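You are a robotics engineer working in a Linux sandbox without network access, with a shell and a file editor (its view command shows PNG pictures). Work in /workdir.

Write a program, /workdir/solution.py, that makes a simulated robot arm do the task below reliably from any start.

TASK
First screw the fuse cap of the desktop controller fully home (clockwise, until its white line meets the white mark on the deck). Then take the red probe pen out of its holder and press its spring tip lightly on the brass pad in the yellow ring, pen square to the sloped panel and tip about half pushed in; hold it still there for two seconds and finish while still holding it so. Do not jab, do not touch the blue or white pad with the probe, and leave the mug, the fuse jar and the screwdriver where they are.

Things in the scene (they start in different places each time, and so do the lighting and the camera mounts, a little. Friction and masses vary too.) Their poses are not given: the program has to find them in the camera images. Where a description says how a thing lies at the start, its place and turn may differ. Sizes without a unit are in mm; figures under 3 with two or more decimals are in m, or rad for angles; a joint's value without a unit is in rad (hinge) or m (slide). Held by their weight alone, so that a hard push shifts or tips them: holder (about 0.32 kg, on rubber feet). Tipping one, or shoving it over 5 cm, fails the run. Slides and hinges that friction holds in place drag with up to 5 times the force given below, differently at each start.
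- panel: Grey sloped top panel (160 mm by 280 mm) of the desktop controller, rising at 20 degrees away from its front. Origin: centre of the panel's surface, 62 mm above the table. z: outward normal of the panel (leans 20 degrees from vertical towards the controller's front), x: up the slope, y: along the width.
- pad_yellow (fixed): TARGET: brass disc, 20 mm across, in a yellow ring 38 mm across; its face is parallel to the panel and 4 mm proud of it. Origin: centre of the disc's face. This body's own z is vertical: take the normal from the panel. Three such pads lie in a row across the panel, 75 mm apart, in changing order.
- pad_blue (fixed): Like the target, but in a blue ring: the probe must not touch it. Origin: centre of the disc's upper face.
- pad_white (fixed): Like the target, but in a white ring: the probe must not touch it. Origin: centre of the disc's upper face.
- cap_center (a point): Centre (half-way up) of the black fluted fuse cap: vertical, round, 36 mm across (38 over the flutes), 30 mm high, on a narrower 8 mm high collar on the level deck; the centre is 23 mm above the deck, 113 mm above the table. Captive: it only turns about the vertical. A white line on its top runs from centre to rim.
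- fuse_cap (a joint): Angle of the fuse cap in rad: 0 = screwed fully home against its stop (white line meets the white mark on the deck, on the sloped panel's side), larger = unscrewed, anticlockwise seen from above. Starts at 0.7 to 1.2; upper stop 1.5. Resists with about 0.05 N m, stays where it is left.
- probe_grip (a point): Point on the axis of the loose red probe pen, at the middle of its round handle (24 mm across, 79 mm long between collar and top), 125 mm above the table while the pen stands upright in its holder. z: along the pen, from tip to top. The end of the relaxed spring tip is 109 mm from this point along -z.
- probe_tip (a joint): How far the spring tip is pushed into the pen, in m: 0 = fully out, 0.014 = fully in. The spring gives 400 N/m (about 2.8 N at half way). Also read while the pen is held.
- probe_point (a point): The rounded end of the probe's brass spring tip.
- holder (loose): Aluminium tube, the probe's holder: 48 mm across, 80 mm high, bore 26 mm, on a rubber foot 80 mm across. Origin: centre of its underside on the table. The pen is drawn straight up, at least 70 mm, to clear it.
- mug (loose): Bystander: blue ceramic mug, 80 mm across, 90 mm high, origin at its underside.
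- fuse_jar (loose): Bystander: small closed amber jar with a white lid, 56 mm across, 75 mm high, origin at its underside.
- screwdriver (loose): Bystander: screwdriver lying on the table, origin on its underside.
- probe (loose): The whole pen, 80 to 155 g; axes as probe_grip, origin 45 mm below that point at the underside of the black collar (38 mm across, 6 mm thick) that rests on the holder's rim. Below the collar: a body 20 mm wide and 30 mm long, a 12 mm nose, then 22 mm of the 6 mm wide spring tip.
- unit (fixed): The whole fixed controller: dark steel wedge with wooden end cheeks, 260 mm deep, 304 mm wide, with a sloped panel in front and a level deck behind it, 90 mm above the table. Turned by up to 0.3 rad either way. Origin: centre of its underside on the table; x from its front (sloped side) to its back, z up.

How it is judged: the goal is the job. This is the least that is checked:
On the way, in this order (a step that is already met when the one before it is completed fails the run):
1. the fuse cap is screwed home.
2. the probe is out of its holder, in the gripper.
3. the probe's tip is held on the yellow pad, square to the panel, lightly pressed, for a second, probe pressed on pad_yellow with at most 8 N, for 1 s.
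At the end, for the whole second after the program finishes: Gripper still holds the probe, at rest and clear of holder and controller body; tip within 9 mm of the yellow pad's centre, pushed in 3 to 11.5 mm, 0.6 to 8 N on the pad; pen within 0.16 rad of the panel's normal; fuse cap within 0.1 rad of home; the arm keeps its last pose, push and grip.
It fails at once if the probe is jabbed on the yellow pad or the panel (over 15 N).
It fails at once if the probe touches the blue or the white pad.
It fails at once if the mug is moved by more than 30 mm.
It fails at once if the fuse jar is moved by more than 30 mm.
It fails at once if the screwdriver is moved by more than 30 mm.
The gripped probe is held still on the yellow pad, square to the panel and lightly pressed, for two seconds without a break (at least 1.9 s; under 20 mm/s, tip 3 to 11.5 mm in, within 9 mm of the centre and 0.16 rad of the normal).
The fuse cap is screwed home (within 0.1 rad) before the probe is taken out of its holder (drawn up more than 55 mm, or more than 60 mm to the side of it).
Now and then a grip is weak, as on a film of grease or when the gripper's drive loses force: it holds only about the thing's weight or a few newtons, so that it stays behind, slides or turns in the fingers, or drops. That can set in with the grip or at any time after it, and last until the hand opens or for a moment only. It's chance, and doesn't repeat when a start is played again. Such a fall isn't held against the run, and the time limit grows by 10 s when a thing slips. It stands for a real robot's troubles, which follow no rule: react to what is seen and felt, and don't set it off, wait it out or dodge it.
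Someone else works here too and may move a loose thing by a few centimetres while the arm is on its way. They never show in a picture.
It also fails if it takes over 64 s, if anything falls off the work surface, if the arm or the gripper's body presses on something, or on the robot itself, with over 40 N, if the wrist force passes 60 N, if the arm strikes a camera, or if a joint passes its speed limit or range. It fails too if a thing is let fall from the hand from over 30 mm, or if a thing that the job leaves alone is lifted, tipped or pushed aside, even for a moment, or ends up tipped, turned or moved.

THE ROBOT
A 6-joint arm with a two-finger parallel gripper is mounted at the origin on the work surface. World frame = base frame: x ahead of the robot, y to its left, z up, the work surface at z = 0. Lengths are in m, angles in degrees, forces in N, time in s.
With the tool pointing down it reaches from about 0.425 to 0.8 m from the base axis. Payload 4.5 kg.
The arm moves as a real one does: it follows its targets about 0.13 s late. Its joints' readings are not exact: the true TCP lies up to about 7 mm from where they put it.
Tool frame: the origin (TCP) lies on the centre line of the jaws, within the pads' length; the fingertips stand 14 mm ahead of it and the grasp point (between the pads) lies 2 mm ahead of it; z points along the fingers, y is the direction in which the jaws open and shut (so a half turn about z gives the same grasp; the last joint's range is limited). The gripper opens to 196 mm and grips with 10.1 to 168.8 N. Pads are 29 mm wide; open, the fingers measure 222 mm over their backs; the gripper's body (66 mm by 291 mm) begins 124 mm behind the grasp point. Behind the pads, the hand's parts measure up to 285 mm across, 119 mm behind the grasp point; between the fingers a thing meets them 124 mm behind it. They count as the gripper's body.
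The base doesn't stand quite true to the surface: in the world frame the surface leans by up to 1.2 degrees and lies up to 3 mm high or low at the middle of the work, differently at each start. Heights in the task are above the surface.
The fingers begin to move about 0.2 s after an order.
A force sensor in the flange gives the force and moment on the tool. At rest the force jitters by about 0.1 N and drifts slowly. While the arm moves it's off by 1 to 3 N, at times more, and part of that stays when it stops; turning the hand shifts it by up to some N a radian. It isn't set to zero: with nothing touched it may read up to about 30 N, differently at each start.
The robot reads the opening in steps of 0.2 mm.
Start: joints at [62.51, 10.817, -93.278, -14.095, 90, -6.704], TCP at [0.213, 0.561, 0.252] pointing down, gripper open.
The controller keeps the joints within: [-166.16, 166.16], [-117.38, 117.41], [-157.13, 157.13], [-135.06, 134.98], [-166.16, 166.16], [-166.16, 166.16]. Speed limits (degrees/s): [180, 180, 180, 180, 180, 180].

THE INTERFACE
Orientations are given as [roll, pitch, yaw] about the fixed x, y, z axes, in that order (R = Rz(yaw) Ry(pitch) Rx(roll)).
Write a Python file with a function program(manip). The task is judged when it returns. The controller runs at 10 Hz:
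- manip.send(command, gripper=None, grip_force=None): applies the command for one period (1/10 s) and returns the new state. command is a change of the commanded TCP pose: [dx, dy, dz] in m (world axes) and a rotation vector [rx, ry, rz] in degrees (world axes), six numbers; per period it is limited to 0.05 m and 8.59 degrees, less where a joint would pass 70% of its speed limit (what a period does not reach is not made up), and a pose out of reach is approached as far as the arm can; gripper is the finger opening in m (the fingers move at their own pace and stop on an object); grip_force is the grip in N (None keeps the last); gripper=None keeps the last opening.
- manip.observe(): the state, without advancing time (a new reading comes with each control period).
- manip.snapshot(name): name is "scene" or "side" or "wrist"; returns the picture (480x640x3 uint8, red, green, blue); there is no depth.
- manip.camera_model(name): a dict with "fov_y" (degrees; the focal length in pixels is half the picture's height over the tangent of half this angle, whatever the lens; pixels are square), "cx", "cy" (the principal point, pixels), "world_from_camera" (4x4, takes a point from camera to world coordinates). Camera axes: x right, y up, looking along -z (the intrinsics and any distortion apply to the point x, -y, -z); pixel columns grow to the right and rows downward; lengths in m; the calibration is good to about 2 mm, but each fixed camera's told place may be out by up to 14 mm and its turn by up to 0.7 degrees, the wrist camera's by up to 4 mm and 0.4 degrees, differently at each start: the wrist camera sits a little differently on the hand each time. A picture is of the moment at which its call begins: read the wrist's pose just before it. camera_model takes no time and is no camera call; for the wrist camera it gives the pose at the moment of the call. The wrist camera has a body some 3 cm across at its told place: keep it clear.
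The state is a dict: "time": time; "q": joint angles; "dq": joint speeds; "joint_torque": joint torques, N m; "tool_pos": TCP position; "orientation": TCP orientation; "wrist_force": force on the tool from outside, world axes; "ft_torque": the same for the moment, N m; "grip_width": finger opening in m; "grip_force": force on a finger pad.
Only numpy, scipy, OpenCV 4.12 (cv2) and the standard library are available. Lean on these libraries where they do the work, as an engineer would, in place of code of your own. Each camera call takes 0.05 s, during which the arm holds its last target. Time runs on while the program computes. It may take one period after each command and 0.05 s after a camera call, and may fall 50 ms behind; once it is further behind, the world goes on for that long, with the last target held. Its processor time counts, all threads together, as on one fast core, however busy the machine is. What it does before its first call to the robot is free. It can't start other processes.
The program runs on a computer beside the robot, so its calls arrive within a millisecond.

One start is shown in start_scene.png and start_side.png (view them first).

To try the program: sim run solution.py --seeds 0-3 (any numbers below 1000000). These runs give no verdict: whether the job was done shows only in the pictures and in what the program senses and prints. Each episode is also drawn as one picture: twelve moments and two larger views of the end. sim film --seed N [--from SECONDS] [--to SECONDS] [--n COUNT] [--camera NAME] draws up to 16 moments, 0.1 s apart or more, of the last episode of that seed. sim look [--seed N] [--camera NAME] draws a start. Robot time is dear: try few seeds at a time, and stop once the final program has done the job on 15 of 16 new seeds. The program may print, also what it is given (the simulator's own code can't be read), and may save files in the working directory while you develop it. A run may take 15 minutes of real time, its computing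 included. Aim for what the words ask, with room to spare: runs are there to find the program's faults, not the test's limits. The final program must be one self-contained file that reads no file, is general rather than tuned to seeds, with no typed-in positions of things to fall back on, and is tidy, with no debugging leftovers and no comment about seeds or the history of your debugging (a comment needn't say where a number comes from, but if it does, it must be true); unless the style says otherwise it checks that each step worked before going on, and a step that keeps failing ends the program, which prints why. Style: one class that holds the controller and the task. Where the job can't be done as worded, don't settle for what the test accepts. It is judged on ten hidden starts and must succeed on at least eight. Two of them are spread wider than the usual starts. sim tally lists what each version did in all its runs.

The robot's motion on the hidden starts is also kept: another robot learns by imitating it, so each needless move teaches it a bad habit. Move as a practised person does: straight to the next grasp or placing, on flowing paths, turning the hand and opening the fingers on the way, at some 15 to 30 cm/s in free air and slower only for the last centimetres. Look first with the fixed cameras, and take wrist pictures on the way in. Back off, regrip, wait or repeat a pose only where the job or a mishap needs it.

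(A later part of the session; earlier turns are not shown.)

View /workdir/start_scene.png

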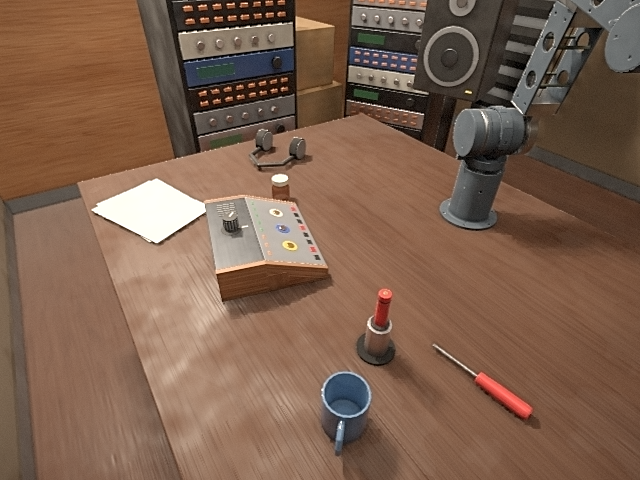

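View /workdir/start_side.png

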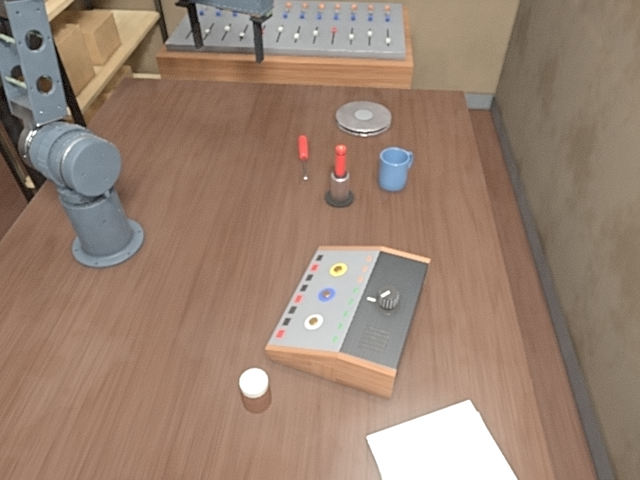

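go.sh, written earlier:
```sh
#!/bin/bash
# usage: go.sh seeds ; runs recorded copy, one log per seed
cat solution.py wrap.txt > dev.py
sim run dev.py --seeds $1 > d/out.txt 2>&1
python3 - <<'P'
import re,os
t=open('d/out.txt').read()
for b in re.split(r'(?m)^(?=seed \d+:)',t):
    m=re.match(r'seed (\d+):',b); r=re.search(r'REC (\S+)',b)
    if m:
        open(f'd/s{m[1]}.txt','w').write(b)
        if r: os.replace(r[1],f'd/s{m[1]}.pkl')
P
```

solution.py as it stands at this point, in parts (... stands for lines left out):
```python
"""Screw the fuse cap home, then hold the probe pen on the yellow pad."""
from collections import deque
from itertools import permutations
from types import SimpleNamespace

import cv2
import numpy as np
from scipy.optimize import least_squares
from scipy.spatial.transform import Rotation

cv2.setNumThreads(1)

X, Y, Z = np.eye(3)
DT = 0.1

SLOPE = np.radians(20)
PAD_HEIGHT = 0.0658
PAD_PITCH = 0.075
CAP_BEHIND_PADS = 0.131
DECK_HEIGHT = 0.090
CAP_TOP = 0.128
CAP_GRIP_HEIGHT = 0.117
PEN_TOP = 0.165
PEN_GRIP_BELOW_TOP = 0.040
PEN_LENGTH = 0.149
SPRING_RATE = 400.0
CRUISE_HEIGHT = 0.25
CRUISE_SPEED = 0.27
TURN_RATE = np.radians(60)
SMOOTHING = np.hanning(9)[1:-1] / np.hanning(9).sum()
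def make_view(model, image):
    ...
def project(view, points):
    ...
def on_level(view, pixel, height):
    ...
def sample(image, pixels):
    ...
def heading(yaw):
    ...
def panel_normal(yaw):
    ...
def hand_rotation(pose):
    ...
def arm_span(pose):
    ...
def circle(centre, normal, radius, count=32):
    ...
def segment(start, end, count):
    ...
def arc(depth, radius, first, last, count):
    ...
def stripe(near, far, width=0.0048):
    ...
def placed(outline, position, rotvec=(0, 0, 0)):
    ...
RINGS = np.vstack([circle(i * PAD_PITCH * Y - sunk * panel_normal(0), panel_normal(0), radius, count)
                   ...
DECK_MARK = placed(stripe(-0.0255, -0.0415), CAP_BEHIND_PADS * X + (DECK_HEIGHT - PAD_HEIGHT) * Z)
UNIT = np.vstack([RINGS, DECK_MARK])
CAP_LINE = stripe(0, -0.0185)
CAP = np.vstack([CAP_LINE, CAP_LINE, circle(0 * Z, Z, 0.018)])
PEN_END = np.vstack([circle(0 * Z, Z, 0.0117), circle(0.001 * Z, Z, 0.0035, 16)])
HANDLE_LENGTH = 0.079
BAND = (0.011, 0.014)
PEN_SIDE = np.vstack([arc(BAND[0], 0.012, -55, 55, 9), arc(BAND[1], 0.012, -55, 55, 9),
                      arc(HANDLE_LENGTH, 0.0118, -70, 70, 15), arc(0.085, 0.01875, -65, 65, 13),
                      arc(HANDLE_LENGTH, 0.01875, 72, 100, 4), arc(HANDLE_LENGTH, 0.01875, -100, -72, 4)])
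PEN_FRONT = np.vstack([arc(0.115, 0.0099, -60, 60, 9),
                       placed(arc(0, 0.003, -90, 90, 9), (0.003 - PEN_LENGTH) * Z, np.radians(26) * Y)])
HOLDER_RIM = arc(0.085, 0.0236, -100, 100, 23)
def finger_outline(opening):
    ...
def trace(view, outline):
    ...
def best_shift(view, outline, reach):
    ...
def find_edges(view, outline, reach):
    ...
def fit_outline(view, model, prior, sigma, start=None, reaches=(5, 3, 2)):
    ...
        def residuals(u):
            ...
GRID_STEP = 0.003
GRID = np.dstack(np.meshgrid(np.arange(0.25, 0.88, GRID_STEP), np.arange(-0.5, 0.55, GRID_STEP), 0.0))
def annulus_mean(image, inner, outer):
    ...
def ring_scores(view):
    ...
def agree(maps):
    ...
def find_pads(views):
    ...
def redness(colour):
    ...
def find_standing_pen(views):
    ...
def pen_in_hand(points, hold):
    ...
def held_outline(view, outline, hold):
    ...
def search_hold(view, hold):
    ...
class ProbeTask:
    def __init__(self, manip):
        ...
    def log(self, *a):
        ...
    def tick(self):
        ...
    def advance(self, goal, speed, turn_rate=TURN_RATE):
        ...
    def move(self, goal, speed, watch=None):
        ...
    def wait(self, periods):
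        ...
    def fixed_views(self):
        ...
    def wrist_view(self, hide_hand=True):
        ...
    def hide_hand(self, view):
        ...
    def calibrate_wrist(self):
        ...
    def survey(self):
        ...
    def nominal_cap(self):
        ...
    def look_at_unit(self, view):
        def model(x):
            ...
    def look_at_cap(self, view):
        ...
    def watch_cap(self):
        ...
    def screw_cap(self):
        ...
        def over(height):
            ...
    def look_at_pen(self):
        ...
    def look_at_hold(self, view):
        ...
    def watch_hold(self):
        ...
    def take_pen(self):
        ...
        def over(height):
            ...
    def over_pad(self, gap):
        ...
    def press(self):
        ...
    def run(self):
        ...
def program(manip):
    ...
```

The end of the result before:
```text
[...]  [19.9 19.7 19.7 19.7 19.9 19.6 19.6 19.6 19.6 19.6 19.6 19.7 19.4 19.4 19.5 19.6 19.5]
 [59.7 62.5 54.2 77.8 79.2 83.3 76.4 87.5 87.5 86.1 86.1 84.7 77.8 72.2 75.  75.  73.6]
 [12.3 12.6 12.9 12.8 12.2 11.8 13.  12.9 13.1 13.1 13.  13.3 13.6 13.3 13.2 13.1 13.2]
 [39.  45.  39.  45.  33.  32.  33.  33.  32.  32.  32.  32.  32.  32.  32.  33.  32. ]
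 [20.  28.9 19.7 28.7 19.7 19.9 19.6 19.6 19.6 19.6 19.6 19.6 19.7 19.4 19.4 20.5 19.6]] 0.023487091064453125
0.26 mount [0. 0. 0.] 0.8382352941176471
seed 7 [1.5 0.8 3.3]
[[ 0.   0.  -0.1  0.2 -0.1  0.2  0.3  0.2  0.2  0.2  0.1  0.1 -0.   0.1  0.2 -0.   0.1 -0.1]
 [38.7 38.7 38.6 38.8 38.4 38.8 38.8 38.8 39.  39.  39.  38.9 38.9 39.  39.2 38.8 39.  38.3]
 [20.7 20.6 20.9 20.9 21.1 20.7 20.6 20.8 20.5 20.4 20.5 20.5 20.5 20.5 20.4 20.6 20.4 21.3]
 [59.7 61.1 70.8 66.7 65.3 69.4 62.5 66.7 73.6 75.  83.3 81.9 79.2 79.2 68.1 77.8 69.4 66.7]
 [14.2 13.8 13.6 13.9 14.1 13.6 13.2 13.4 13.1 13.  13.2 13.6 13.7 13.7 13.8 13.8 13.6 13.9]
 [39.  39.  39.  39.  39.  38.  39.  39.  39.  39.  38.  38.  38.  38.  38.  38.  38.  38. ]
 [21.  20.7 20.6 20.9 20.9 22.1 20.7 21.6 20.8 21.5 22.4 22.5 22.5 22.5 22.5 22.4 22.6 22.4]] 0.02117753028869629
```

```bash
cd /workdir; cat > solution.py <<'E'
"""Screw the fuse cap home, then hold the probe pen on the yellow pad.

The fixed cameras give rough places. On the way in, the wrist camera refines them by fitting known
outlines to edges, and later follows the pen in the fingers. Torque finds the cap's stop and force
sets the depth of the spring tip. The pen is gripped with the hand pitched by the panel's slope, so
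the hand is upright at the pad and the wrist camera sees the tip.

Units are m, rad, N and s. A hand pose is [x, y, z, yaw, pitch]. An outline is an N x 2 x 3 array of
edge points and their tangents.
"""
from collections import deque
from itertools import permutations
from types import SimpleNamespace

import cv2
import numpy as np
from scipy.optimize import least_squares
from scipy.spatial.transform import Rotation

cv2.setNumThreads(1)

X, Y, Z = np.eye(3)

# Controller; its origin here is the middle pad.
SLOPE = np.radians(20)
PAD_HEIGHT = 0.0658
PAD_PITCH = 0.075
DECK_HEIGHT = 0.090
CAP_BEHIND_PADS = 0.131
CAP_TOP = 0.128
CAP_HOME_TOLERANCE = 0.06

# Pen; depths are measured down from its top.
PEN_TOP = 0.165
PEN_LENGTH = 0.149
HANDLE_LENGTH = 0.079
BAND_DEPTHS = (0.011, 0.014)
GRIP_DEPTH = 0.040
SPRING_RATE = 400.0
PRESS_DEPTH = 0.007
HOLD_TIME = 2.4

# Arm and motion.
DT = 0.1
SHOULDER_HEIGHT, WRIST_OFFSET, WRIST_LINK, TOOL_LENGTH = 0.264, 0.070, 0.224, 0.304
MAX_SPAN = 0.67
CLEARANCE = 0.125
CRUISE_SPEED = 0.28
TURN_RATE = np.radians(60)
SMOOTHING = np.hanning(9)[1:-1] / np.hanning(9).sum()
OPENING = 0.065
ATTEMPTS = 4

# Plan of the work area, searched with the fixed cameras.
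GRID_STEP = 0.003
GRID = np.dstack(np.broadcast_arrays(*np.meshgrid(np.arange(0.25, 0.88, GRID_STEP),
                                                  np.arange(-0.5, 0.55, GRID_STEP)), 0.0))


# ---------------------------------------------------------------- geometry

def heading(yaw):
    return np.array([np.cos(yaw), np.sin(yaw), 0.0])


def panel_normal(yaw):
    return np.cos(SLOPE) * Z - np.sin(SLOPE) * heading(yaw)


def hand_rotation(pose):
    return Rotation.from_euler("xyz", [np.pi, pose[4], pose[3]])


def arm_span(pose):
    """Distance that upper arm and forearm must bridge to reach a hand pose."""
    fingers = hand_rotation(pose).apply(Z)
    wrist = pose[:3] - TOOL_LENGTH * fingers
    side = heading(np.arctan2(wrist[1], wrist[0]) + np.arccos(WRIST_OFFSET / np.hypot(*wrist[:2])))
    link = np.cross(fingers, side)
    return np.linalg.norm(wrist - WRIST_OFFSET * side - WRIST_LINK * link / np.linalg.norm(link)
                          - SHOULDER_HEIGHT * Z)


def pen_in_hand(points, hold):
    """Pen-frame points in the tool frame; hold is [ahead, aside, grip depth, pitch]."""
    x, y, z = points[..., 0] + hold[0], points[..., 1] + hold[1], points[..., 2] + hold[2]
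    cos, sin = np.cos(hold[3]), np.sin(hold[3])
    return np.stack(np.broadcast_arrays(x * cos - z * sin, -y, -x * sin - z * cos), axis=-1)


# ---------------------------------------------------------------- outlines

def placed(outline, position, rotvec=(0, 0, 0)):
    outline = outline @ cv2.Rodrigues(np.array(rotvec, float))[0].T
    outline[:, 0] += position
    return outline


def arc(depth, radius, first, last, count):
    """Level arc about the z axis, from `first` to `last` degrees."""
    angle = np.radians(np.linspace(first, last, count))
    cos, sin, zero = np.cos(angle), np.sin(angle), np.zeros(count)
    return np.stack([np.c_[radius * cos, radius * sin, zero - depth], np.c_[-sin, cos, zero]], axis=1)


def circle(depth, radius, count):
    return arc(depth, radius, 0, 360, count + 1)[:-1]


def segment(start, end, count):
    span = np.subtract(end, start)
    points = start + span * np.linspace(0.15, 0.85, count)[:, None]
    return np.stack([points, np.broadcast_to(span / np.linalg.norm(span), points.shape)], axis=1)


def stripe(near, far, half_width=0.0024):
    corners = [[near, -half_width, 0], [far, -half_width, 0], [far, half_width, 0], [near, half_width, 0]]
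    return np.vstack([segment(corners[i - 1], corners[i], 8 if i % 2 else 4) for i in range(4)])


def finger_outline(opening):
    parts = []
    for side in (-1, 1):
        pad, inner, outer, back = side * (opening / 2 + np.array([0, 0.003, 0.0115, 0.013]))
        parts += [segment([0.0129, pad, 0.014], [-0.0129, pad, 0.014], 12),
                  segment([-0.0129, pad, 0.014], [-0.0129, pad, 0.002], 6),
                  segment([0.0145, inner, 0.014], [0.0145, outer, 0.014], 6),
                  segment([0.0145, outer, 0.014], [0.0145, back, -0.03], 10)]
    return np.vstack(parts)


def held_outline(view, hold):
    points = pen_in_hand(HELD_PEN[:, 0], hold)
    tangents = pen_in_hand(HELD_PEN[:, 0] + HELD_PEN[:, 1], hold) - points
    return np.stack([view.tcp + points @ view.hand.T, tangents @ view.hand.T], axis=1)


PAD = np.vstack([circle(0.0025, 0.019, 32), circle(0, 0.010, 16)])
UNIT = np.vstack([*(placed(PAD, i * PAD_PITCH * Y, -SLOPE * Y) for i in (-1, 0, 1)),
                  placed(stripe(-0.0255, -0.0415), CAP_BEHIND_PADS * X + (DECK_HEIGHT - PAD_HEIGHT) * Z)])
CAP = np.vstack([stripe(0, -0.0185), circle(0, 0.018, 16)])
PEN_END = np.vstack([circle(0, 0.0117, 32), circle(-0.001, 0.0035, 16)])
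PEN_SIDE = np.vstack([*(arc(depth, 0.012, -55, 55, 9) for depth in BAND_DEPTHS),
                      arc(HANDLE_LENGTH, 0.0118, -70, 70, 15), arc(0.085, 0.01875, -65, 65, 13),
                      arc(HANDLE_LENGTH, 0.01875, 72, 100, 4), arc(HANDLE_LENGTH, 0.01875, -100, -72, 4)])
STANDING_PEN = np.vstack([PEN_END, PEN_SIDE])
HELD_PEN = np.vstack([PEN_SIDE, arc(0.115, 0.0099, -60, 60, 9),
                      placed(arc(0, 0.003, -90, 90, 9), (0.003 - PEN_LENGTH) * Z, np.radians(26) * Y)])
HOLDER_RIM = arc(0.085, 0.0236, -100, 100, 23)


# ---------------------------------------------------------------- pictures and edge fitting

def make_view(model, image):
    """A picture with its camera; `free` marks the pixels that are not hidden."""
    pose = np.array(model["world_from_camera"])
    free = np.zeros(image.shape[:2], np.uint8)
    free[2:-2, 2:-2] = 1
    return SimpleNamespace(image=image, colour=image.astype(np.float32), free=free,
                           focal=image.shape[0] / 2 / np.tan(np.radians(model["fov_y"]) / 2),
                           centre=np.array([model["cx"], model["cy"]]),
                           axes=pose[:3, :3] * [1, -1, -1], eye=pose[:3, 3].copy())


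def project(view, points):
    local = (points - view.eye) @ view.axes
    return local[..., :2] / local[..., 2:] * view.focal + view.centre


def shifted(view, point, shift):
    """The point at the same height that appears `shift` pixels from the given one."""
    ray = view.axes @ np.r_[(project(view, point) + shift - view.centre) / view.focal, 1]
    return view.eye + ray * (point[2] - view.eye[2]) / ray[2]


def sample(image, pixels):
    return cv2.remap(image, pixels.astype(np.float32), None, cv2.INTER_LINEAR)


def hide(view, points):
    hull = cv2.convexHull(project(view, points).astype(np.int32))
    cv2.fillConvexPoly(view.free, hull, 0)
    cv2.polylines(view.free, [hull], True, 0, 5)


def hide_hand(view):
    view.free[310:] = 0
    for side in (-1, 1):
        box = np.array([[x, side * (view.opening / 2 + y), z]
                        for x in (-0.0145, 0.0145) for y in (0, 0.013) for z in (0.014, -0.12)])
        hide(view, view.tcp + box @ view.hand.T)
    return view


def trace(view, outline):
    """Pixels, image normals and visibility of an outline."""
    pixels = project(view, outline[:, 0])
    tangents = project(view, outline[:, 0] + 1e-4 * outline[:, 1]) - pixels
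    normals = tangents[:, ::-1] * [1, -1] / np.linalg.norm(tangents, axis=1, keepdims=True)
    return pixels, normals, sample(view.free, pixels[None])[0] > 0


def best_shift(view, outline, reach):
    """Shift in pixels that best lines the outline up with the picture's edge directions."""
    pixels, normals, visible = trace(view, outline)
    pixels, (nx, ny) = pixels[visible], normals[visible].T
    corner = np.floor(pixels.min(axis=0))
    cells = np.round(pixels - corner).astype(int)
    size = cells.max(axis=0) + 1
    template = np.zeros((size[1], size[0], 2), np.float32)
    template[cells[:, 1], cells[:, 0]] = np.c_[nx * nx - ny * ny, 2 * nx * ny]
    patch = cv2.getRectSubPix(view.image, tuple(size + 2 * reach), tuple(corner + (size - 1) / 2))
    gx, gy = cv2.Sobel(patch, cv2.CV_32F, 1, 0), cv2.Sobel(patch, cv2.CV_32F, 0, 1)
    field = np.dstack([(gx * gx - gy * gy).sum(axis=2), 2 * (gx * gy).sum(axis=2)])
    field /= np.linalg.norm(field, axis=2, keepdims=True) + 4000
    scores = cv2.matchTemplate(cv2.GaussianBlur(field, (0, 0), 1.2), template, cv2.TM_CCORR)
    return np.array(cv2.minMaxLoc(scores)[3], float) - reach


def find_edges(view, outline, reach):
    """For each outline point, the strongest colour edge within `reach` pixels along its normal."""
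    pixels, normals, visible = trace(view, outline)
    steps = np.arange(-reach - 1, reach + 1.1, 0.5)
    across = pixels[:, None] + steps[None, :, None] * normals[:, None]
    along = normals[:, None, ::-1] * [1, -1]
    # The square root lifts edges in shadow.
    profiles = 16 * np.sqrt(np.mean([sample(view.colour, across + i * along) for i in (-1, 0, 1)], axis=0))
    slope = cv2.GaussianBlur(np.linalg.norm(profiles[:, 2:] - profiles[:, :-2], axis=2), (5, 1), 1.0)
    left, middle, right, steps = slope[:, :-2], slope[:, 1:-1], slope[:, 2:], steps[2:-2]
    peaks = (middle >= left) & (middle > right) & (middle > 8)
    pick = np.arange(len(pixels)), np.argmax(middle * peaks * np.exp(-0.5 * (steps / reach) ** 2), axis=1)
    a, b, c = left[pick], middle[pick], right[pick]
    offsets = steps[pick[1]] + 0.25 * (a - c) / np.minimum(a - 2 * b + c, -1e-6)
    found = visible & peaks[pick]
    return (pixels + normals * offsets[:, None])[found], normals[found], found, visible.sum()


def fit_outline(view, model, prior, sigma, reaches=(5, 3, 2)):
    """Fit the outline model(x) to edges; quality is the share of its visible points that lie on one."""
    prior, sigma = np.array(prior, float), np.array(sigma, float)
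    scaled = np.zeros(len(prior))
    for reach in reaches:
        edges, normals, found, visible = find_edges(view, model(prior + scaled * sigma), reach)

        def residuals(u):
            misses = ((project(view, model(prior + u * sigma)[found, 0]) - edges) * normals).sum(axis=1)
            return np.r_[misses / np.hypot(1, 2 * misses / reach), u]

        result = least_squares(residuals, scaled, xtol=1e-3, ftol=1e-3, max_nfev=12)
        scaled = result.x
    matched = np.sum(np.abs(result.fun[:len(edges)]) < 0.63)
    return SimpleNamespace(x=prior + scaled * sigma, matched=matched, quality=matched / max(visible, 1))


def search_hold(view, hold):
    """Grip depth and pitch that best explain the red handle between its black band and collar."""
    depth, pitch = np.meshgrid(np.arange(-0.006, 0.075, 0.001), hold[3] + np.radians(np.arange(-24, 24.1)))
    marks = np.r_[BAND_DEPTHS[0] - 0.002, np.mean(BAND_DEPTHS), BAND_DEPTHS[1] + 0.002,
                  HANDLE_LENGTH + np.array([-0.02, -0.002, 0.002, 0.008])]
    points = pen_in_hand(0.012 * X - np.outer(marks, Z), (*hold[:2], depth.reshape(-1, 1), pitch.reshape(-1, 1)))
    colours = sample(cv2.blur(view.colour, (11, 1)), project(view, view.tcp + points @ view.hand.T)) + 12
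    red = np.clip(np.log(colours[..., 0] / colours[..., 1]), 0, 0.8)
    band = np.maximum(np.minimum(red[:, 0], red[:, 2]) - red[:, 1], 0)
    collar = red[:, 3:] @ [0.4, 1, -0.8, -0.2]
    best = np.argmax(band + collar - 2 * np.abs(depth.ravel() - hold[2]) - 0.4 * np.abs(pitch.ravel() - hold[3]))
    return np.r_[hold[:2], depth.flat[best], pitch.flat[best]]


# ---------------------------------------------------------------- search with the fixed cameras

def annulus_mean(plan, inner, outer):
    n = int(outer / GRID_STEP)
    radius = np.hypot(*np.mgrid[-n:n + 1, -n:n + 1]) * GRID_STEP
    kernel = ((radius >= inner) & (radius <= outer)).astype(np.float32)
    return cv2.filter2D(plan, -1, kernel / kernel.sum())


def ring_scores(view):
    """How much each grid cell looks like a yellow, blue or white ring on plain grey."""
    plan = sample(view.colour, project(view, GRID + PAD_HEIGHT * Z))
    around = annulus_mean(plan, 0.024, 0.032)
    spread = np.sqrt(np.maximum(annulus_mean(plan * plan, 0.024, 0.032) - around ** 2, 0)).mean(axis=2)
    not_panel = spread + np.maximum(np.ptp(around, axis=2) - 30, 0)
    red, green, blue = cv2.split(annulus_mean(plan, 0.011, 0.017) - around)
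    yellow = np.minimum(red, green) - blue
    scores = {"yellow": yellow, "blue": blue - red, "white": (red + green + blue) / 3 - np.abs(yellow) / 2}
    return {name: np.sqrt(np.maximum(score - not_panel, 0)) for name, score in scores.items()}


def agree(maps, slack=12):
    """Best joint score and place in two cameras' maps, which may be `slack` cells out of register."""
    _, score, _, (col, row) = cv2.minMaxLoc(maps[0] + cv2.dilate(maps[1], np.ones((2 * slack + 1,) * 2, np.uint8)))
    window = np.zeros(maps[1].shape, np.uint8)
    window[max(row - slack, 0):row + slack + 1, max(col - slack, 0):col + slack + 1] = 1
    _, other, _, (other_col, other_row) = cv2.minMaxLoc(maps[1], window)
    weights = np.maximum([score - other, other], 1e-3) ** 2
    return score, np.average([GRID[row, col], GRID[other_row, other_col]], axis=0, weights=weights)


def find_pads(views):
    """Score, place and yaw of the row of pads, and the yellow one's position in it (-1, 0 or 1)."""
    scores = [ring_scores(view) for view in views]
    best = (0, None, None, None)
    for yaw in np.arange(-0.6, 0.61, 0.06):
        step = heading(yaw + np.pi / 2)[:2] * PAD_PITCH / GRID_STEP
        moved = [{(name, i): cv2.warpAffine(score, np.c_[np.eye(2), -i * step], score.shape[::-1])
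                  for name, score in maps.items() for i in (-1, 0, 1)} for maps in scores]
        for yellow, blue, white in permutations((-1, 0, 1)):
            rows = [maps["yellow", yellow] + maps["blue", blue] + maps["white", white] for maps in moved]
            if rows[0].max() + rows[1].max() > best[0]:
                score, place = agree(rows)
                if score > best[0]:
                    best = (score, place, yaw, yellow)
    return best


def redness(colour):
    red, green, blue = cv2.split(colour)
    strong = np.clip(((red - green) / (red + 20) - 0.33) / 0.15, 0, 1)
    return strong * np.clip(1.4 - 2 * (green - blue) / np.maximum(red - green, 1), 0, 1)


def find_standing_pen(views):
    """Score and place of an upright red stick at the height of the pen's handle."""
    maps = []
    for view in views:
        red = redness(view.colour)
        below, above, *handle = (sample(red, project(view, GRID + height * Z))
                                 for height in (0.055, 0.195, *np.linspace(0.085, 0.17, 6)))
        maps.append(cv2.GaussianBlur(np.mean(handle, axis=0) - 0.25 * (below + above), (0, 0), 1.5))
    return agree(maps)


class ProbeTask:
    """Motion controller, perception and task steps.

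    A lead pose runs along straight legs; the arm is sent its moving average, which rounds the
    corners and ramps the speed. Goals are functions, so they follow the latest pictures.
    """

    def __init__(self, manip):
        self.manip = manip
        self.state = manip.observe()
        self.command = np.r_[self.state["tool_pos"], np.radians(self.state["orientation"][2]), 0.0]
        self.lead = self.command.copy()
        self.trail = deque([self.command] * len(SMOOTHING), maxlen=len(SMOOTHING))
        self.opening, self.grip_force = OPENING, 20
        self.ticks = 0
        self.mount = np.zeros(3)    # correction of the wrist camera's told place, tool frame
        self.unit = None            # middle pad x, y, z and the controller's yaw
        self.yellow = None          # position of the yellow pad in the row
        self.yellow_seen = False
        self.cap = None             # centre of the cap's top
        self.cap_angle = None
        self.pen_top = None         # top of the pen in its holder
        self.pen_seen = False
        self.hold = None            # pose of the pen in the fingers, see pen_in_hand
        self.hold_seen = -np.inf    # time of the last good sight of it

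    def report(self, text):
        print(f"{self.state['time']:5.1f} s  {text}")

    # ------------------------------------------------------------ motion

    def tick(self):
        self.trail.append(self.lead.copy())
        pose = SMOOTHING @ np.array(self.trail)
        turn = (hand_rotation(pose) * hand_rotation(self.command).inv()).as_rotvec(degrees=True)
        self.state = self.manip.send(np.r_[pose[:3] - self.command[:3], turn], self.opening, self.grip_force)
        self.command = pose
        self.ticks += 1

    def wait(self, seconds):
        for _ in range(round(seconds / DT)):
            self.tick()

    def advance(self, goal, speed):
        """Take one step towards the goal; True once the lead is there."""
        gap = goal - self.lead
        steps = max(np.linalg.norm(gap[:3]) / speed, np.linalg.norm(gap[3:]) / TURN_RATE) / DT
        self.lead += gap / max(steps, 1)
        self.tick()
        return steps <= 1

    def travel(self, legs, watch=None):
        """Follow (goal, speed) legs; halts and returns False as soon as watch() returns True."""
        for goal, speed in legs:
            arrived = False
            while not arrived:
                arrived = self.advance(goal(), speed)
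                if watch and self.ticks % 2 == 0 and watch():
                    self.halt()
                    return False
        return True

    def halt(self):
        self.lead = self.command.copy()
        self.trail.extend([self.command] * len(SMOOTHING))

    def distance_to(self, point):
        return np.linalg.norm(self.state["tool_pos"][:2] - point[:2])

    # ------------------------------------------------------------ perception

    def fixed_views(self):
        return [make_view(self.manip.camera_model(name), self.manip.snapshot(name)) for name in ("side", "scene")]

    def wrist_view(self):
        state = self.manip.observe()
        view = make_view(self.manip.camera_model("wrist"), self.manip.snapshot("wrist"))
        view.tcp, view.opening = state["tool_pos"], state["grip_width"]
        view.hand = Rotation.from_euler("xyz", state["orientation"], degrees=True).as_matrix()
        view.eye += view.hand @ self.mount
        return view

    def calibrate_wrist(self):
        """Correct the wrist camera's place from where it sees the fingertips."""
        view = self.wrist_view()
        fingers = placed(finger_outline(view.opening) @ view.hand.T, view.tcp)
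        right, down = best_shift(view, fingers, 14) * np.linalg.norm(view.tcp - view.eye) / view.focal
        fit = max((fit_outline(view, lambda x: placed(fingers, -view.hand @ x), [down, -right, nearer], [0.004] * 3)
                   for nearer in (-0.002, 0.002, 0.005)), key=lambda fit: fit.quality)
        if fit.quality > 0.5:
            self.mount = fit.x
        else:
            self.report("fingertips unclear: using the wrist camera's told place")

    def survey(self):
        views = self.fixed_views()
        score, place, yaw, self.yellow = find_pads(views)
        if score < 12:
            raise RuntimeError("the fixed cameras do not show the three pads")
        self.unit = np.r_[place[:2], PAD_HEIGHT, yaw]
        self.cap = self.cap_on_unit()
        score, place = find_standing_pen(views)
        if score < 0.6:
            raise RuntimeError("the fixed cameras do not show the pen in its holder")
        self.pen_top = place + PEN_TOP * Z

    def cap_on_unit(self):
        return self.unit[:3] + CAP_BEHIND_PADS * heading(self.unit[3]) + (CAP_TOP - PAD_HEIGHT) * Z

    def pad(self, index):
        return self.unit[:3] + index * PAD_PITCH * heading(self.unit[3] + np.pi / 2)

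    def look_at_unit(self, view):
        """Refine the controller's pose and confirm which ring is yellow; True if it was seen."""
        def model(x):
            return placed(UNIT, x[:3], x[3] * Z)

        if trace(view, model(self.unit))[2].sum() < 70:
            return False
        prior = np.r_[shifted(view, self.unit[:3], best_shift(view, model(self.unit), 40)), self.unit[3]]
        fit = fit_outline(view, model, prior, [0.01, 0.01, 0.004, 0.05], reaches=(6, 3, 2))
        if fit.quality < 0.6 or fit.matched < 55:
            return False
        self.unit = fit.x
        for index in (-1, 0, 1):
            ring = placed(placed(circle(0.0025, 0.015, 24), 0, -SLOPE * Y), self.pad(index), self.unit[3] * Z)
            pixels, _, visible = trace(view, ring)
            if visible.sum() >= 12:
                red, green, blue = np.median(sample(view.colour, pixels[None, visible])[0], axis=0)
                if blue < 0.78 * min(red, green):
                    self.yellow, self.yellow_seen = index, True
        return True

    def look_at_cap(self, view):
        """Measure the cap's centre and the angle of its white line; True if it was seen."""
        centre, yaw = self.cap_on_unit(), self.unit[3]
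        if trace(view, placed(circle(0, 0.016, 24), centre))[2].mean() < 0.9:
            return False
        angles = np.arange(-0.3, 1.6, 0.05)
        spokes = np.array([np.outer(np.linspace(0.005, 0.016, 8), heading(yaw + angle)) for angle in angles])
        angle = angles[np.argmax(sample(view.colour, project(view, centre - spokes)).sum(axis=(1, 2)))]
        fit = fit_outline(view, lambda x: placed(CAP, np.r_[x[:2], centre[2]], (yaw + x[2]) * Z),
                          np.r_[centre[:2], angle], [0.002, 0.002, 0.2], reaches=(4, 3, 2))
        if fit.quality < 0.5:
            return False
        self.cap, self.cap_angle = np.r_[fit.x[:2], centre[2]], fit.x[2]
        return True

    def watch_cap(self):
        if self.distance_to(self.cap) < 0.12:
            view = hide_hand(self.wrist_view())
            if self.look_at_unit(view):
                self.cap = self.cap_on_unit()
            self.look_at_cap(view)

    def watch_pen(self):
        """Refine the standing pen's place; True if it has moved with the fingers close to it."""
        if self.distance_to(self.pen_top) > 0.2:
            return False
        view = hide_hand(self.wrist_view())
        end = placed(PEN_END, self.pen_top)
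        if trace(view, end)[2].mean() < 0.6:
            return False
        facing = np.arctan2(*(view.eye - self.pen_top)[1::-1]) * Z

        def model(x):
            return np.vstack([placed(STANDING_PEN, x[:3], facing), placed(HOLDER_RIM, x[:3] + np.r_[x[3:], 0], facing)])

        prior = np.r_[shifted(view, self.pen_top, best_shift(view, end, 110)), 0, 0]
        fit = fit_outline(view, model, prior, [0.01, 0.01, 0.003, 0.001, 0.001])
        if fit.quality < 0.5 or fit.matched < 50:
            return False
        moved = np.linalg.norm(fit.x[:2] - self.pen_top[:2]) > 0.008
        self.pen_top, self.pen_seen = fit.x[:3], True
        return moved and self.lead[2] < self.pen_top[2] + 0.04

    def has_pen(self):
        return 0.019 < self.state["grip_width"] < 0.028

    def look_at_hold(self, view):
        """Follow the pen in the fingers, and grip harder if it has slipped."""
        same, other = (fit_outline(view, lambda x: held_outline(view, x), np.r_[0, 0, start[2:]],
                                   [0.0007, 0.001, 0.003, 0.05], reaches=(3, 2))
                       for start in (self.hold, search_hold(view, self.hold)))
        fit = other if other.quality > same.quality + 0.1 else same
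        if fit.quality < 0.4:
            return
        change = fit.x - self.hold
        if abs(change[2]) > 0.003 or abs(change[3]) > 0.05:
            self.report(f"pen slid {-1e3 * change[2]:.0f} mm and turned {change[3]:.2f} rad in the fingers")
            self.hold, self.grip_force = fit.x, 100
        else:
            self.hold = self.hold + 0.4 * change
        self.hold_seen = self.state["time"]

    def watch_carry(self):
        """Follow the pen and the pads; True if the pen is gone."""
        if not self.has_pen():
            return True
        view = self.wrist_view()
        self.look_at_hold(view)
        if self.distance_to(self.unit) < 0.2:
            hide(hide_hand(view), held_outline(view, self.hold)[:, 0])
            self.look_at_unit(view)
        return False

    # ------------------------------------------------------------ fuse cap

    def over_cap(self, height, yaw):
        return lambda: np.r_[self.cap + (height - 0.011) * Z, yaw, 0]

    def require_cap_angle(self):
        for _ in range(ATTEMPTS):
            if self.cap_angle is not None:
                return
            self.wait(0.3)
            self.watch_cap()
        raise RuntimeError("the wrist camera does not show the cap's white line")

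    def turn_cap(self):
        """Grip the cap, turn it clockwise and let go; True if its stop was felt."""
        self.opening, self.grip_force = 0.02, 20
        self.wait(0.2)
        rest = self.state["ft_torque"]
        self.wait(0.2)
        self.grip_force = 35
        home_yaw = self.lead[3] - self.cap_angle
        twists, felt = deque(maxlen=12), False
        while not felt and self.lead[3] > home_yaw - 0.2:
            # Give way to side loads; the moment shows them with less drift than the force does.
            moment = self.state["ft_torque"] - rest
            give = np.r_[1.2e-5 * np.cross(Z, moment) / TOOL_LENGTH, 0, 0]
            self.trail.extend([pose + give for pose in self.trail])
            self.lead += give
            self.lead[3] -= DT * np.clip(3.5 * (self.lead[3] - home_yaw + 0.03), 0.12, 0.9)
            self.tick()
            twists.append(self.state["ft_torque"][2])
            felt = twists[-1] - np.median(twists) > 0.2 and self.lead[3] < home_yaw + 0.1
        self.halt()
        self.opening = OPENING
        self.wait(0.2)
        return felt

    def screw_cap_home(self):
        # With the jaws along the slope the wrist camera sees the cap and the pads together.
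        yaw = self.unit[3] + np.radians(95)
        self.travel([(self.over_cap(CLEARANCE, yaw), CRUISE_SPEED), (self.over_cap(0.04, yaw), 0.17)], self.watch_cap)
        for _ in range(ATTEMPTS):
            self.require_cap_angle()
            self.travel([(self.over_cap(0, yaw), 0.10)], self.watch_cap)
            self.wait(0.4)
            felt = self.turn_cap()
            self.travel([(self.over_cap(CLEARANCE if felt else 0.045, self.lead[3]), 0.2)])
            self.cap_angle = None
            self.look_at_cap(hide_hand(self.wrist_view()))
            self.require_cap_angle()
            if self.cap_angle < CAP_HOME_TOLERANCE:
                self.report(f"cap is home ({self.cap_angle:.3f} rad, stop {'felt' if felt else 'not felt'})")
                self.travel([(self.over_cap(CLEARANCE, self.lead[3]), 0.2)])
                return
            self.report(f"cap is still {self.cap_angle:.2f} rad from home: gripping again")
            yaw = max(self.lead[3], self.unit[3] + np.radians(25) + self.cap_angle)
            self.travel([(self.over_cap(0.04, yaw), 0.17)])
        raise RuntimeError("the cap does not go home")

    # ------------------------------------------------------------ taking the pen

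    def over_pen(self, height, yaw):
        return lambda: np.r_[self.pen_top + (height - GRIP_DEPTH) * Z, yaw, SLOPE]

    def pen_yaw(self):
        """The yaw within reach that lies best between the present one and the one at the pad."""
        yaws = [yaw for yaw in self.lead[3] + np.radians(np.arange(-120, 121, 3))
                if arm_span(self.over_pen(CLEARANCE, yaw)()) < MAX_SPAN]
        if not yaws:
            raise RuntimeError("the pen is out of reach")
        return min(yaws, key=lambda yaw: (yaw - self.lead[3]) ** 2 + (yaw - self.unit[3]) ** 2)

    def reach_for_pen(self):
        """Bring the open fingers around the handle, lining up again if the holder is moved."""
        self.pen_seen, yaw = False, self.pen_yaw()
        self.travel([(self.over_pen(CLEARANCE, yaw), CRUISE_SPEED)], self.watch_pen)
        for _ in range(ATTEMPTS):
            lined_up = self.travel([(self.over_pen(0.07, yaw), 0.17)], self.watch_pen)
            if not self.pen_seen:
                self.wait(0.5)
                self.watch_pen()
                if not self.pen_seen:
                    self.pen_top[:2] = find_standing_pen(self.fixed_views())[1][:2]
            elif lined_up and self.travel([(self.over_pen(0, yaw), 0.11)], self.watch_pen):
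                return
            self.report("pen is not where expected: lining up again")
            self.travel([(self.over_pen(0.09, yaw), 0.17)], self.watch_pen)
        raise RuntimeError("the wrist camera does not show the pen standing still in its holder")

    def take_pen(self):
        """Draw the pen out of the holder; if it slides on the way, set it back and grip again."""
        self.reach_for_pen()
        yaw = self.lead[3]
        self.wait(0.4)
        for _ in range(ATTEMPTS):
            self.opening, self.grip_force = 0.0, 40
            self.wait(0.5)
            self.hold = np.array([0, 0, GRIP_DEPTH, SLOPE])
            if self.travel([(self.over_pen(CLEARANCE, yaw), 0.17)],
                           lambda: self.watch_carry() or self.hold[2] < GRIP_DEPTH - 0.012):
                if self.has_pen() and self.state["time"] - self.hold_seen < 0.6:
                    self.report("pen is out of its holder")
                    return
                self.halt()
            self.report("pen did not come out cleanly: gripping again")
            self.set_pen_back(yaw)
        raise RuntimeError("the pen keeps staying behind")

    def set_pen_back(self, yaw):
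        def seated():
            return self.over_pen(GRIP_DEPTH - self.hold[2] + 0.004, yaw)()

        if self.has_pen() and self.state["time"] - self.hold_seen < 0.6:
            self.travel([(seated, 0.08)], self.watch_carry)
            self.wait(0.4)
        self.opening = OPENING
        self.wait(0.5)
        if self.lead[2] > self.pen_top[2]:
            self.watch_pen()
        self.travel([(self.over_pen(0, yaw), 0.11)])
        self.wait(0.4)

    # ------------------------------------------------------------ pressing

    def over_pad(self, gap):
        """Hand pose that holds the pen square to the panel, its relaxed tip `gap` above the pad."""
        yaw = self.unit[3]
        pose = np.r_[self.pad(self.yellow) + gap * panel_normal(yaw), yaw, self.hold[3] - SLOPE]
        pose[:3] -= hand_rotation(pose).apply(pen_in_hand(-PEN_LENGTH * Z, self.hold))
        return pose

    def off_aim(self):
        """True if the pen has shifted so that it is no longer square and centred on the pad."""
        error = self.over_pad(0) - self.command
        return np.linalg.norm(np.cross(error[:3], panel_normal(self.unit[3]))) > 0.004 or abs(error[4]) > 0.06

    def touch_down(self):
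        """Push the tip half in; returns the force reading out of contact, or None if the pen shifted.

        The place of first contact comes from fitting the spring's known rate to the force readings.
        """
        touch, normal, grip_depth = self.over_pad(0), panel_normal(self.unit[3]), self.hold[2]
        contacts = np.arange(-0.012, 0.0201, 0.0002)
        depths, forces = [], []
        for _ in range(50):
            depths.append((touch[:3] - self.state["tool_pos"]) @ normal)
            forces.append(self.state["wrist_force"] @ normal)
            free = np.array(forces) - SPRING_RATE * np.maximum(np.array(depths) - contacts[:, None], 0)
            best = np.argmin(len(forces) * free.var(axis=1) / 0.4 ** 2 + (contacts / 0.002) ** 2)
            if depths[-1] > contacts[best] + PRESS_DEPTH - 0.001:
                return free[best].mean()
            droop = (self.state["tool_pos"] - self.command[:3]) @ normal if len(forces) > 12 else 0
            self.advance(touch - np.r_[(contacts[best] + PRESS_DEPTH + droop) * normal, 0, 0], 0.014)
            if len(forces) % 3 == 0:
                self.look_at_hold(self.wrist_view())
                if not self.has_pen() or self.off_aim() or self.hold[2] < grip_depth - 0.004:
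                    return None
        return None

    def hold_on_pad(self, free_force):
        """Keep still for HOLD_TIME at the spring's half-way force; False if the pen is lost or shifts."""
        normal = panel_normal(self.unit[3])
        forces = deque(maxlen=6)
        self.wait(0.4)
        still_since = began = self.state["time"]
        while self.state["time"] - still_since < HOLD_TIME:
            self.tick()
            forces.append(self.state["wrist_force"] @ normal - free_force)
            if self.ticks % 3 == 0:
                before = self.hold
                self.look_at_hold(self.wrist_view())
                if abs(self.hold[2] - before[2]) > 0.002:
                    still_since = self.state["time"]
            if not self.has_pen() or self.off_aim() or self.state["time"] - began > 12:
                return False
            missing = PRESS_DEPTH - np.mean(forces) / SPRING_RATE
            if len(forces) == forces.maxlen and abs(missing) > 0.002:
                self.report(f"tip is {1e3 * missing:+.1f} mm short of half way: correcting")
                self.lead[:3] -= np.clip(missing, -0.007, 0.007) * normal
                self.wait(0.8)
                forces.clear()
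                still_since = self.state["time"]
        self.report(f"holding the tip on the yellow pad with {np.mean(forces):.1f} N")
        return True

    def press_pad(self):
        """Carry the pen to the yellow pad and hold it there; False if it drops."""
        def over(gap):
            return lambda: self.over_pad(gap)

        self.travel([(over(0.08), CRUISE_SPEED)], self.watch_carry)
        for _ in range(ATTEMPTS):
            if not (self.has_pen() and self.travel([(over(0.03), 0.13), (over(0.01), 0.05)], self.watch_carry)):
                return False
            if not self.yellow_seen or self.state["time"] - self.hold_seen > 1.0:
                self.report("yellow ring or pen is unclear: looking again")
                continue
            if not self.travel([(over(0.006), 0.016)], self.watch_carry):
                return False
            free_force = self.touch_down()
            if free_force is not None and self.hold_on_pad(free_force):
                return True
            self.halt()
            if not self.has_pen():
                return False
            self.report("pen is not seated on the pad: lifting off and aiming again")
            lifted = self.lead + np.r_[0.02 * panel_normal(self.unit[3]), 0, 0]
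            self.travel([(lambda: lifted, 0.08)], self.watch_carry)
        raise RuntimeError("the pen cannot be held square on the yellow pad")

    def run(self):
        self.survey()
        self.calibrate_wrist()
        self.screw_cap_home()
        self.take_pen()
        if not self.press_pad():
            self.wait(1.5)
            self.fixed_views(); self.wrist_view()
            raise RuntimeError("the pen has dropped")


def program(manip):
    task = ProbeTask(manip)
    try:
        task.run()
    except RuntimeError as reason:
        task.report(f"giving up: {reason}")
E
./go.sh 20-27; grep -v "REC\|drawn\|printed" d/out.txt
```

```text
seed 20: ran (21.82 s, 0.12 s of it while the program computed)
  peaks (forces smoothed over 0.04 s; joint_speed as a share of its limit): {'wrist_N': 5.66, 'joint_speed': 0.32}
      8.2 s  cap is home (-0.013 rad, stop felt)
     12.9 s  pen is out of its holder
     20.5 s  holding the tip on the yellow pad with 2.9 N
seed 21: ran (25.37 s, 0.23 s of it while the program computed)
  peaks (forces smoothed over 0.04 s; joint_speed as a share of its limit): {'wrist_N': 9.91, 'joint_speed': 0.42}
      7.8 s  cap is home (-0.015 rad, stop felt)
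     12.5 s  pen did not come out cleanly: gripping again
     15.7 s  pen is out of its holder
     24.1 s  holding the tip on the yellow pad with 3.4 N
seed 22: ran (22.37 s, 0.22 s of it while the program computed)
  peaks (forces smoothed over 0.04 s; joint_speed as a share of its limit): {'wrist_N': 14.15, 'joint_speed': 0.4}
      8.1 s  cap is home (0.003 rad, stop felt)
     13.2 s  pen is out of its holder
     21.1 s  holding the tip on the yellow pad with 3.0 N
seed 23: ran (24.8 s, 0.1 s of it while the program computed)
  peaks (forces smoothed over 0.04 s; joint_speed as a share of its limit): {'wrist_N': 29.57, 'joint_speed': 0.45}
      7.2 s  cap is still 0.25 rad from home: gripping again
     11.2 s  cap is home (0.015 rad, stop felt)
     15.9 s  pen is out of its holder
     23.5 s  holding the tip on the yellow pad with 3.4 N
seed 24: ran (22.32 s, 0.23 s of it while the program computed)
  peaks (forces smoothed over 0.04 s; joint_speed as a share of its limit): {'wrist_N': 6.53, 'joint_speed': 0.32}
      8.3 s  cap is home (0.027 rad, stop felt)
     13.2 s  pen is out of its holder
     21.0 s  holding the tip on the yellow pad with 2.7 N
seed 25: ran (27.04 s, 0.24 s of it while the program computed)
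  peaks (forces smoothed over 0.04 s; joint_speed as a share of its limit): {'wrist_N': 15.71, 'joint_speed': 0.29}
      8.4 s  cap is home (-0.023 rad, stop felt)
     13.6 s  pen is out of its holder
     20.5 s  tip is -2.1 mm short of half way: correcting
     22.4 s  tip is +2.0 mm short of half way: correcting
     25.7 s  holding the tip on the yellow pad with 3.0 N
seed 26: ran (22.57 s, 0.23 s of it while the program computed)
  peaks (forces smoothed over 0.04 s; joint_speed as a share of its limit): {'wrist_N': 16.99, 'joint_speed': 0.3}
      8.0 s  cap is home (0.008 rad, stop felt)
     10.3 s  pen is not where expected: lining up again
     13.5 s  pen is out of its holder
     21.3 s  holding the tip on the yellow pad with 3.5 N
seed 27: ran (24.86 s, 0.21 s of it while the program computed)
  peaks (forces smoothed over 0.04 s; joint_speed as a share of its limit): {'wrist_N': 12.49, 'joint_speed': 0.28}
      8.3 s  cap is home (0.031 rad, stop felt)
     13.8 s  pen is out of its holder
     20.3 s  tip is +2.2 mm short of half way: correcting
     23.6 s  holding the tip on the yellow pad with 2.6 N
8 run
```

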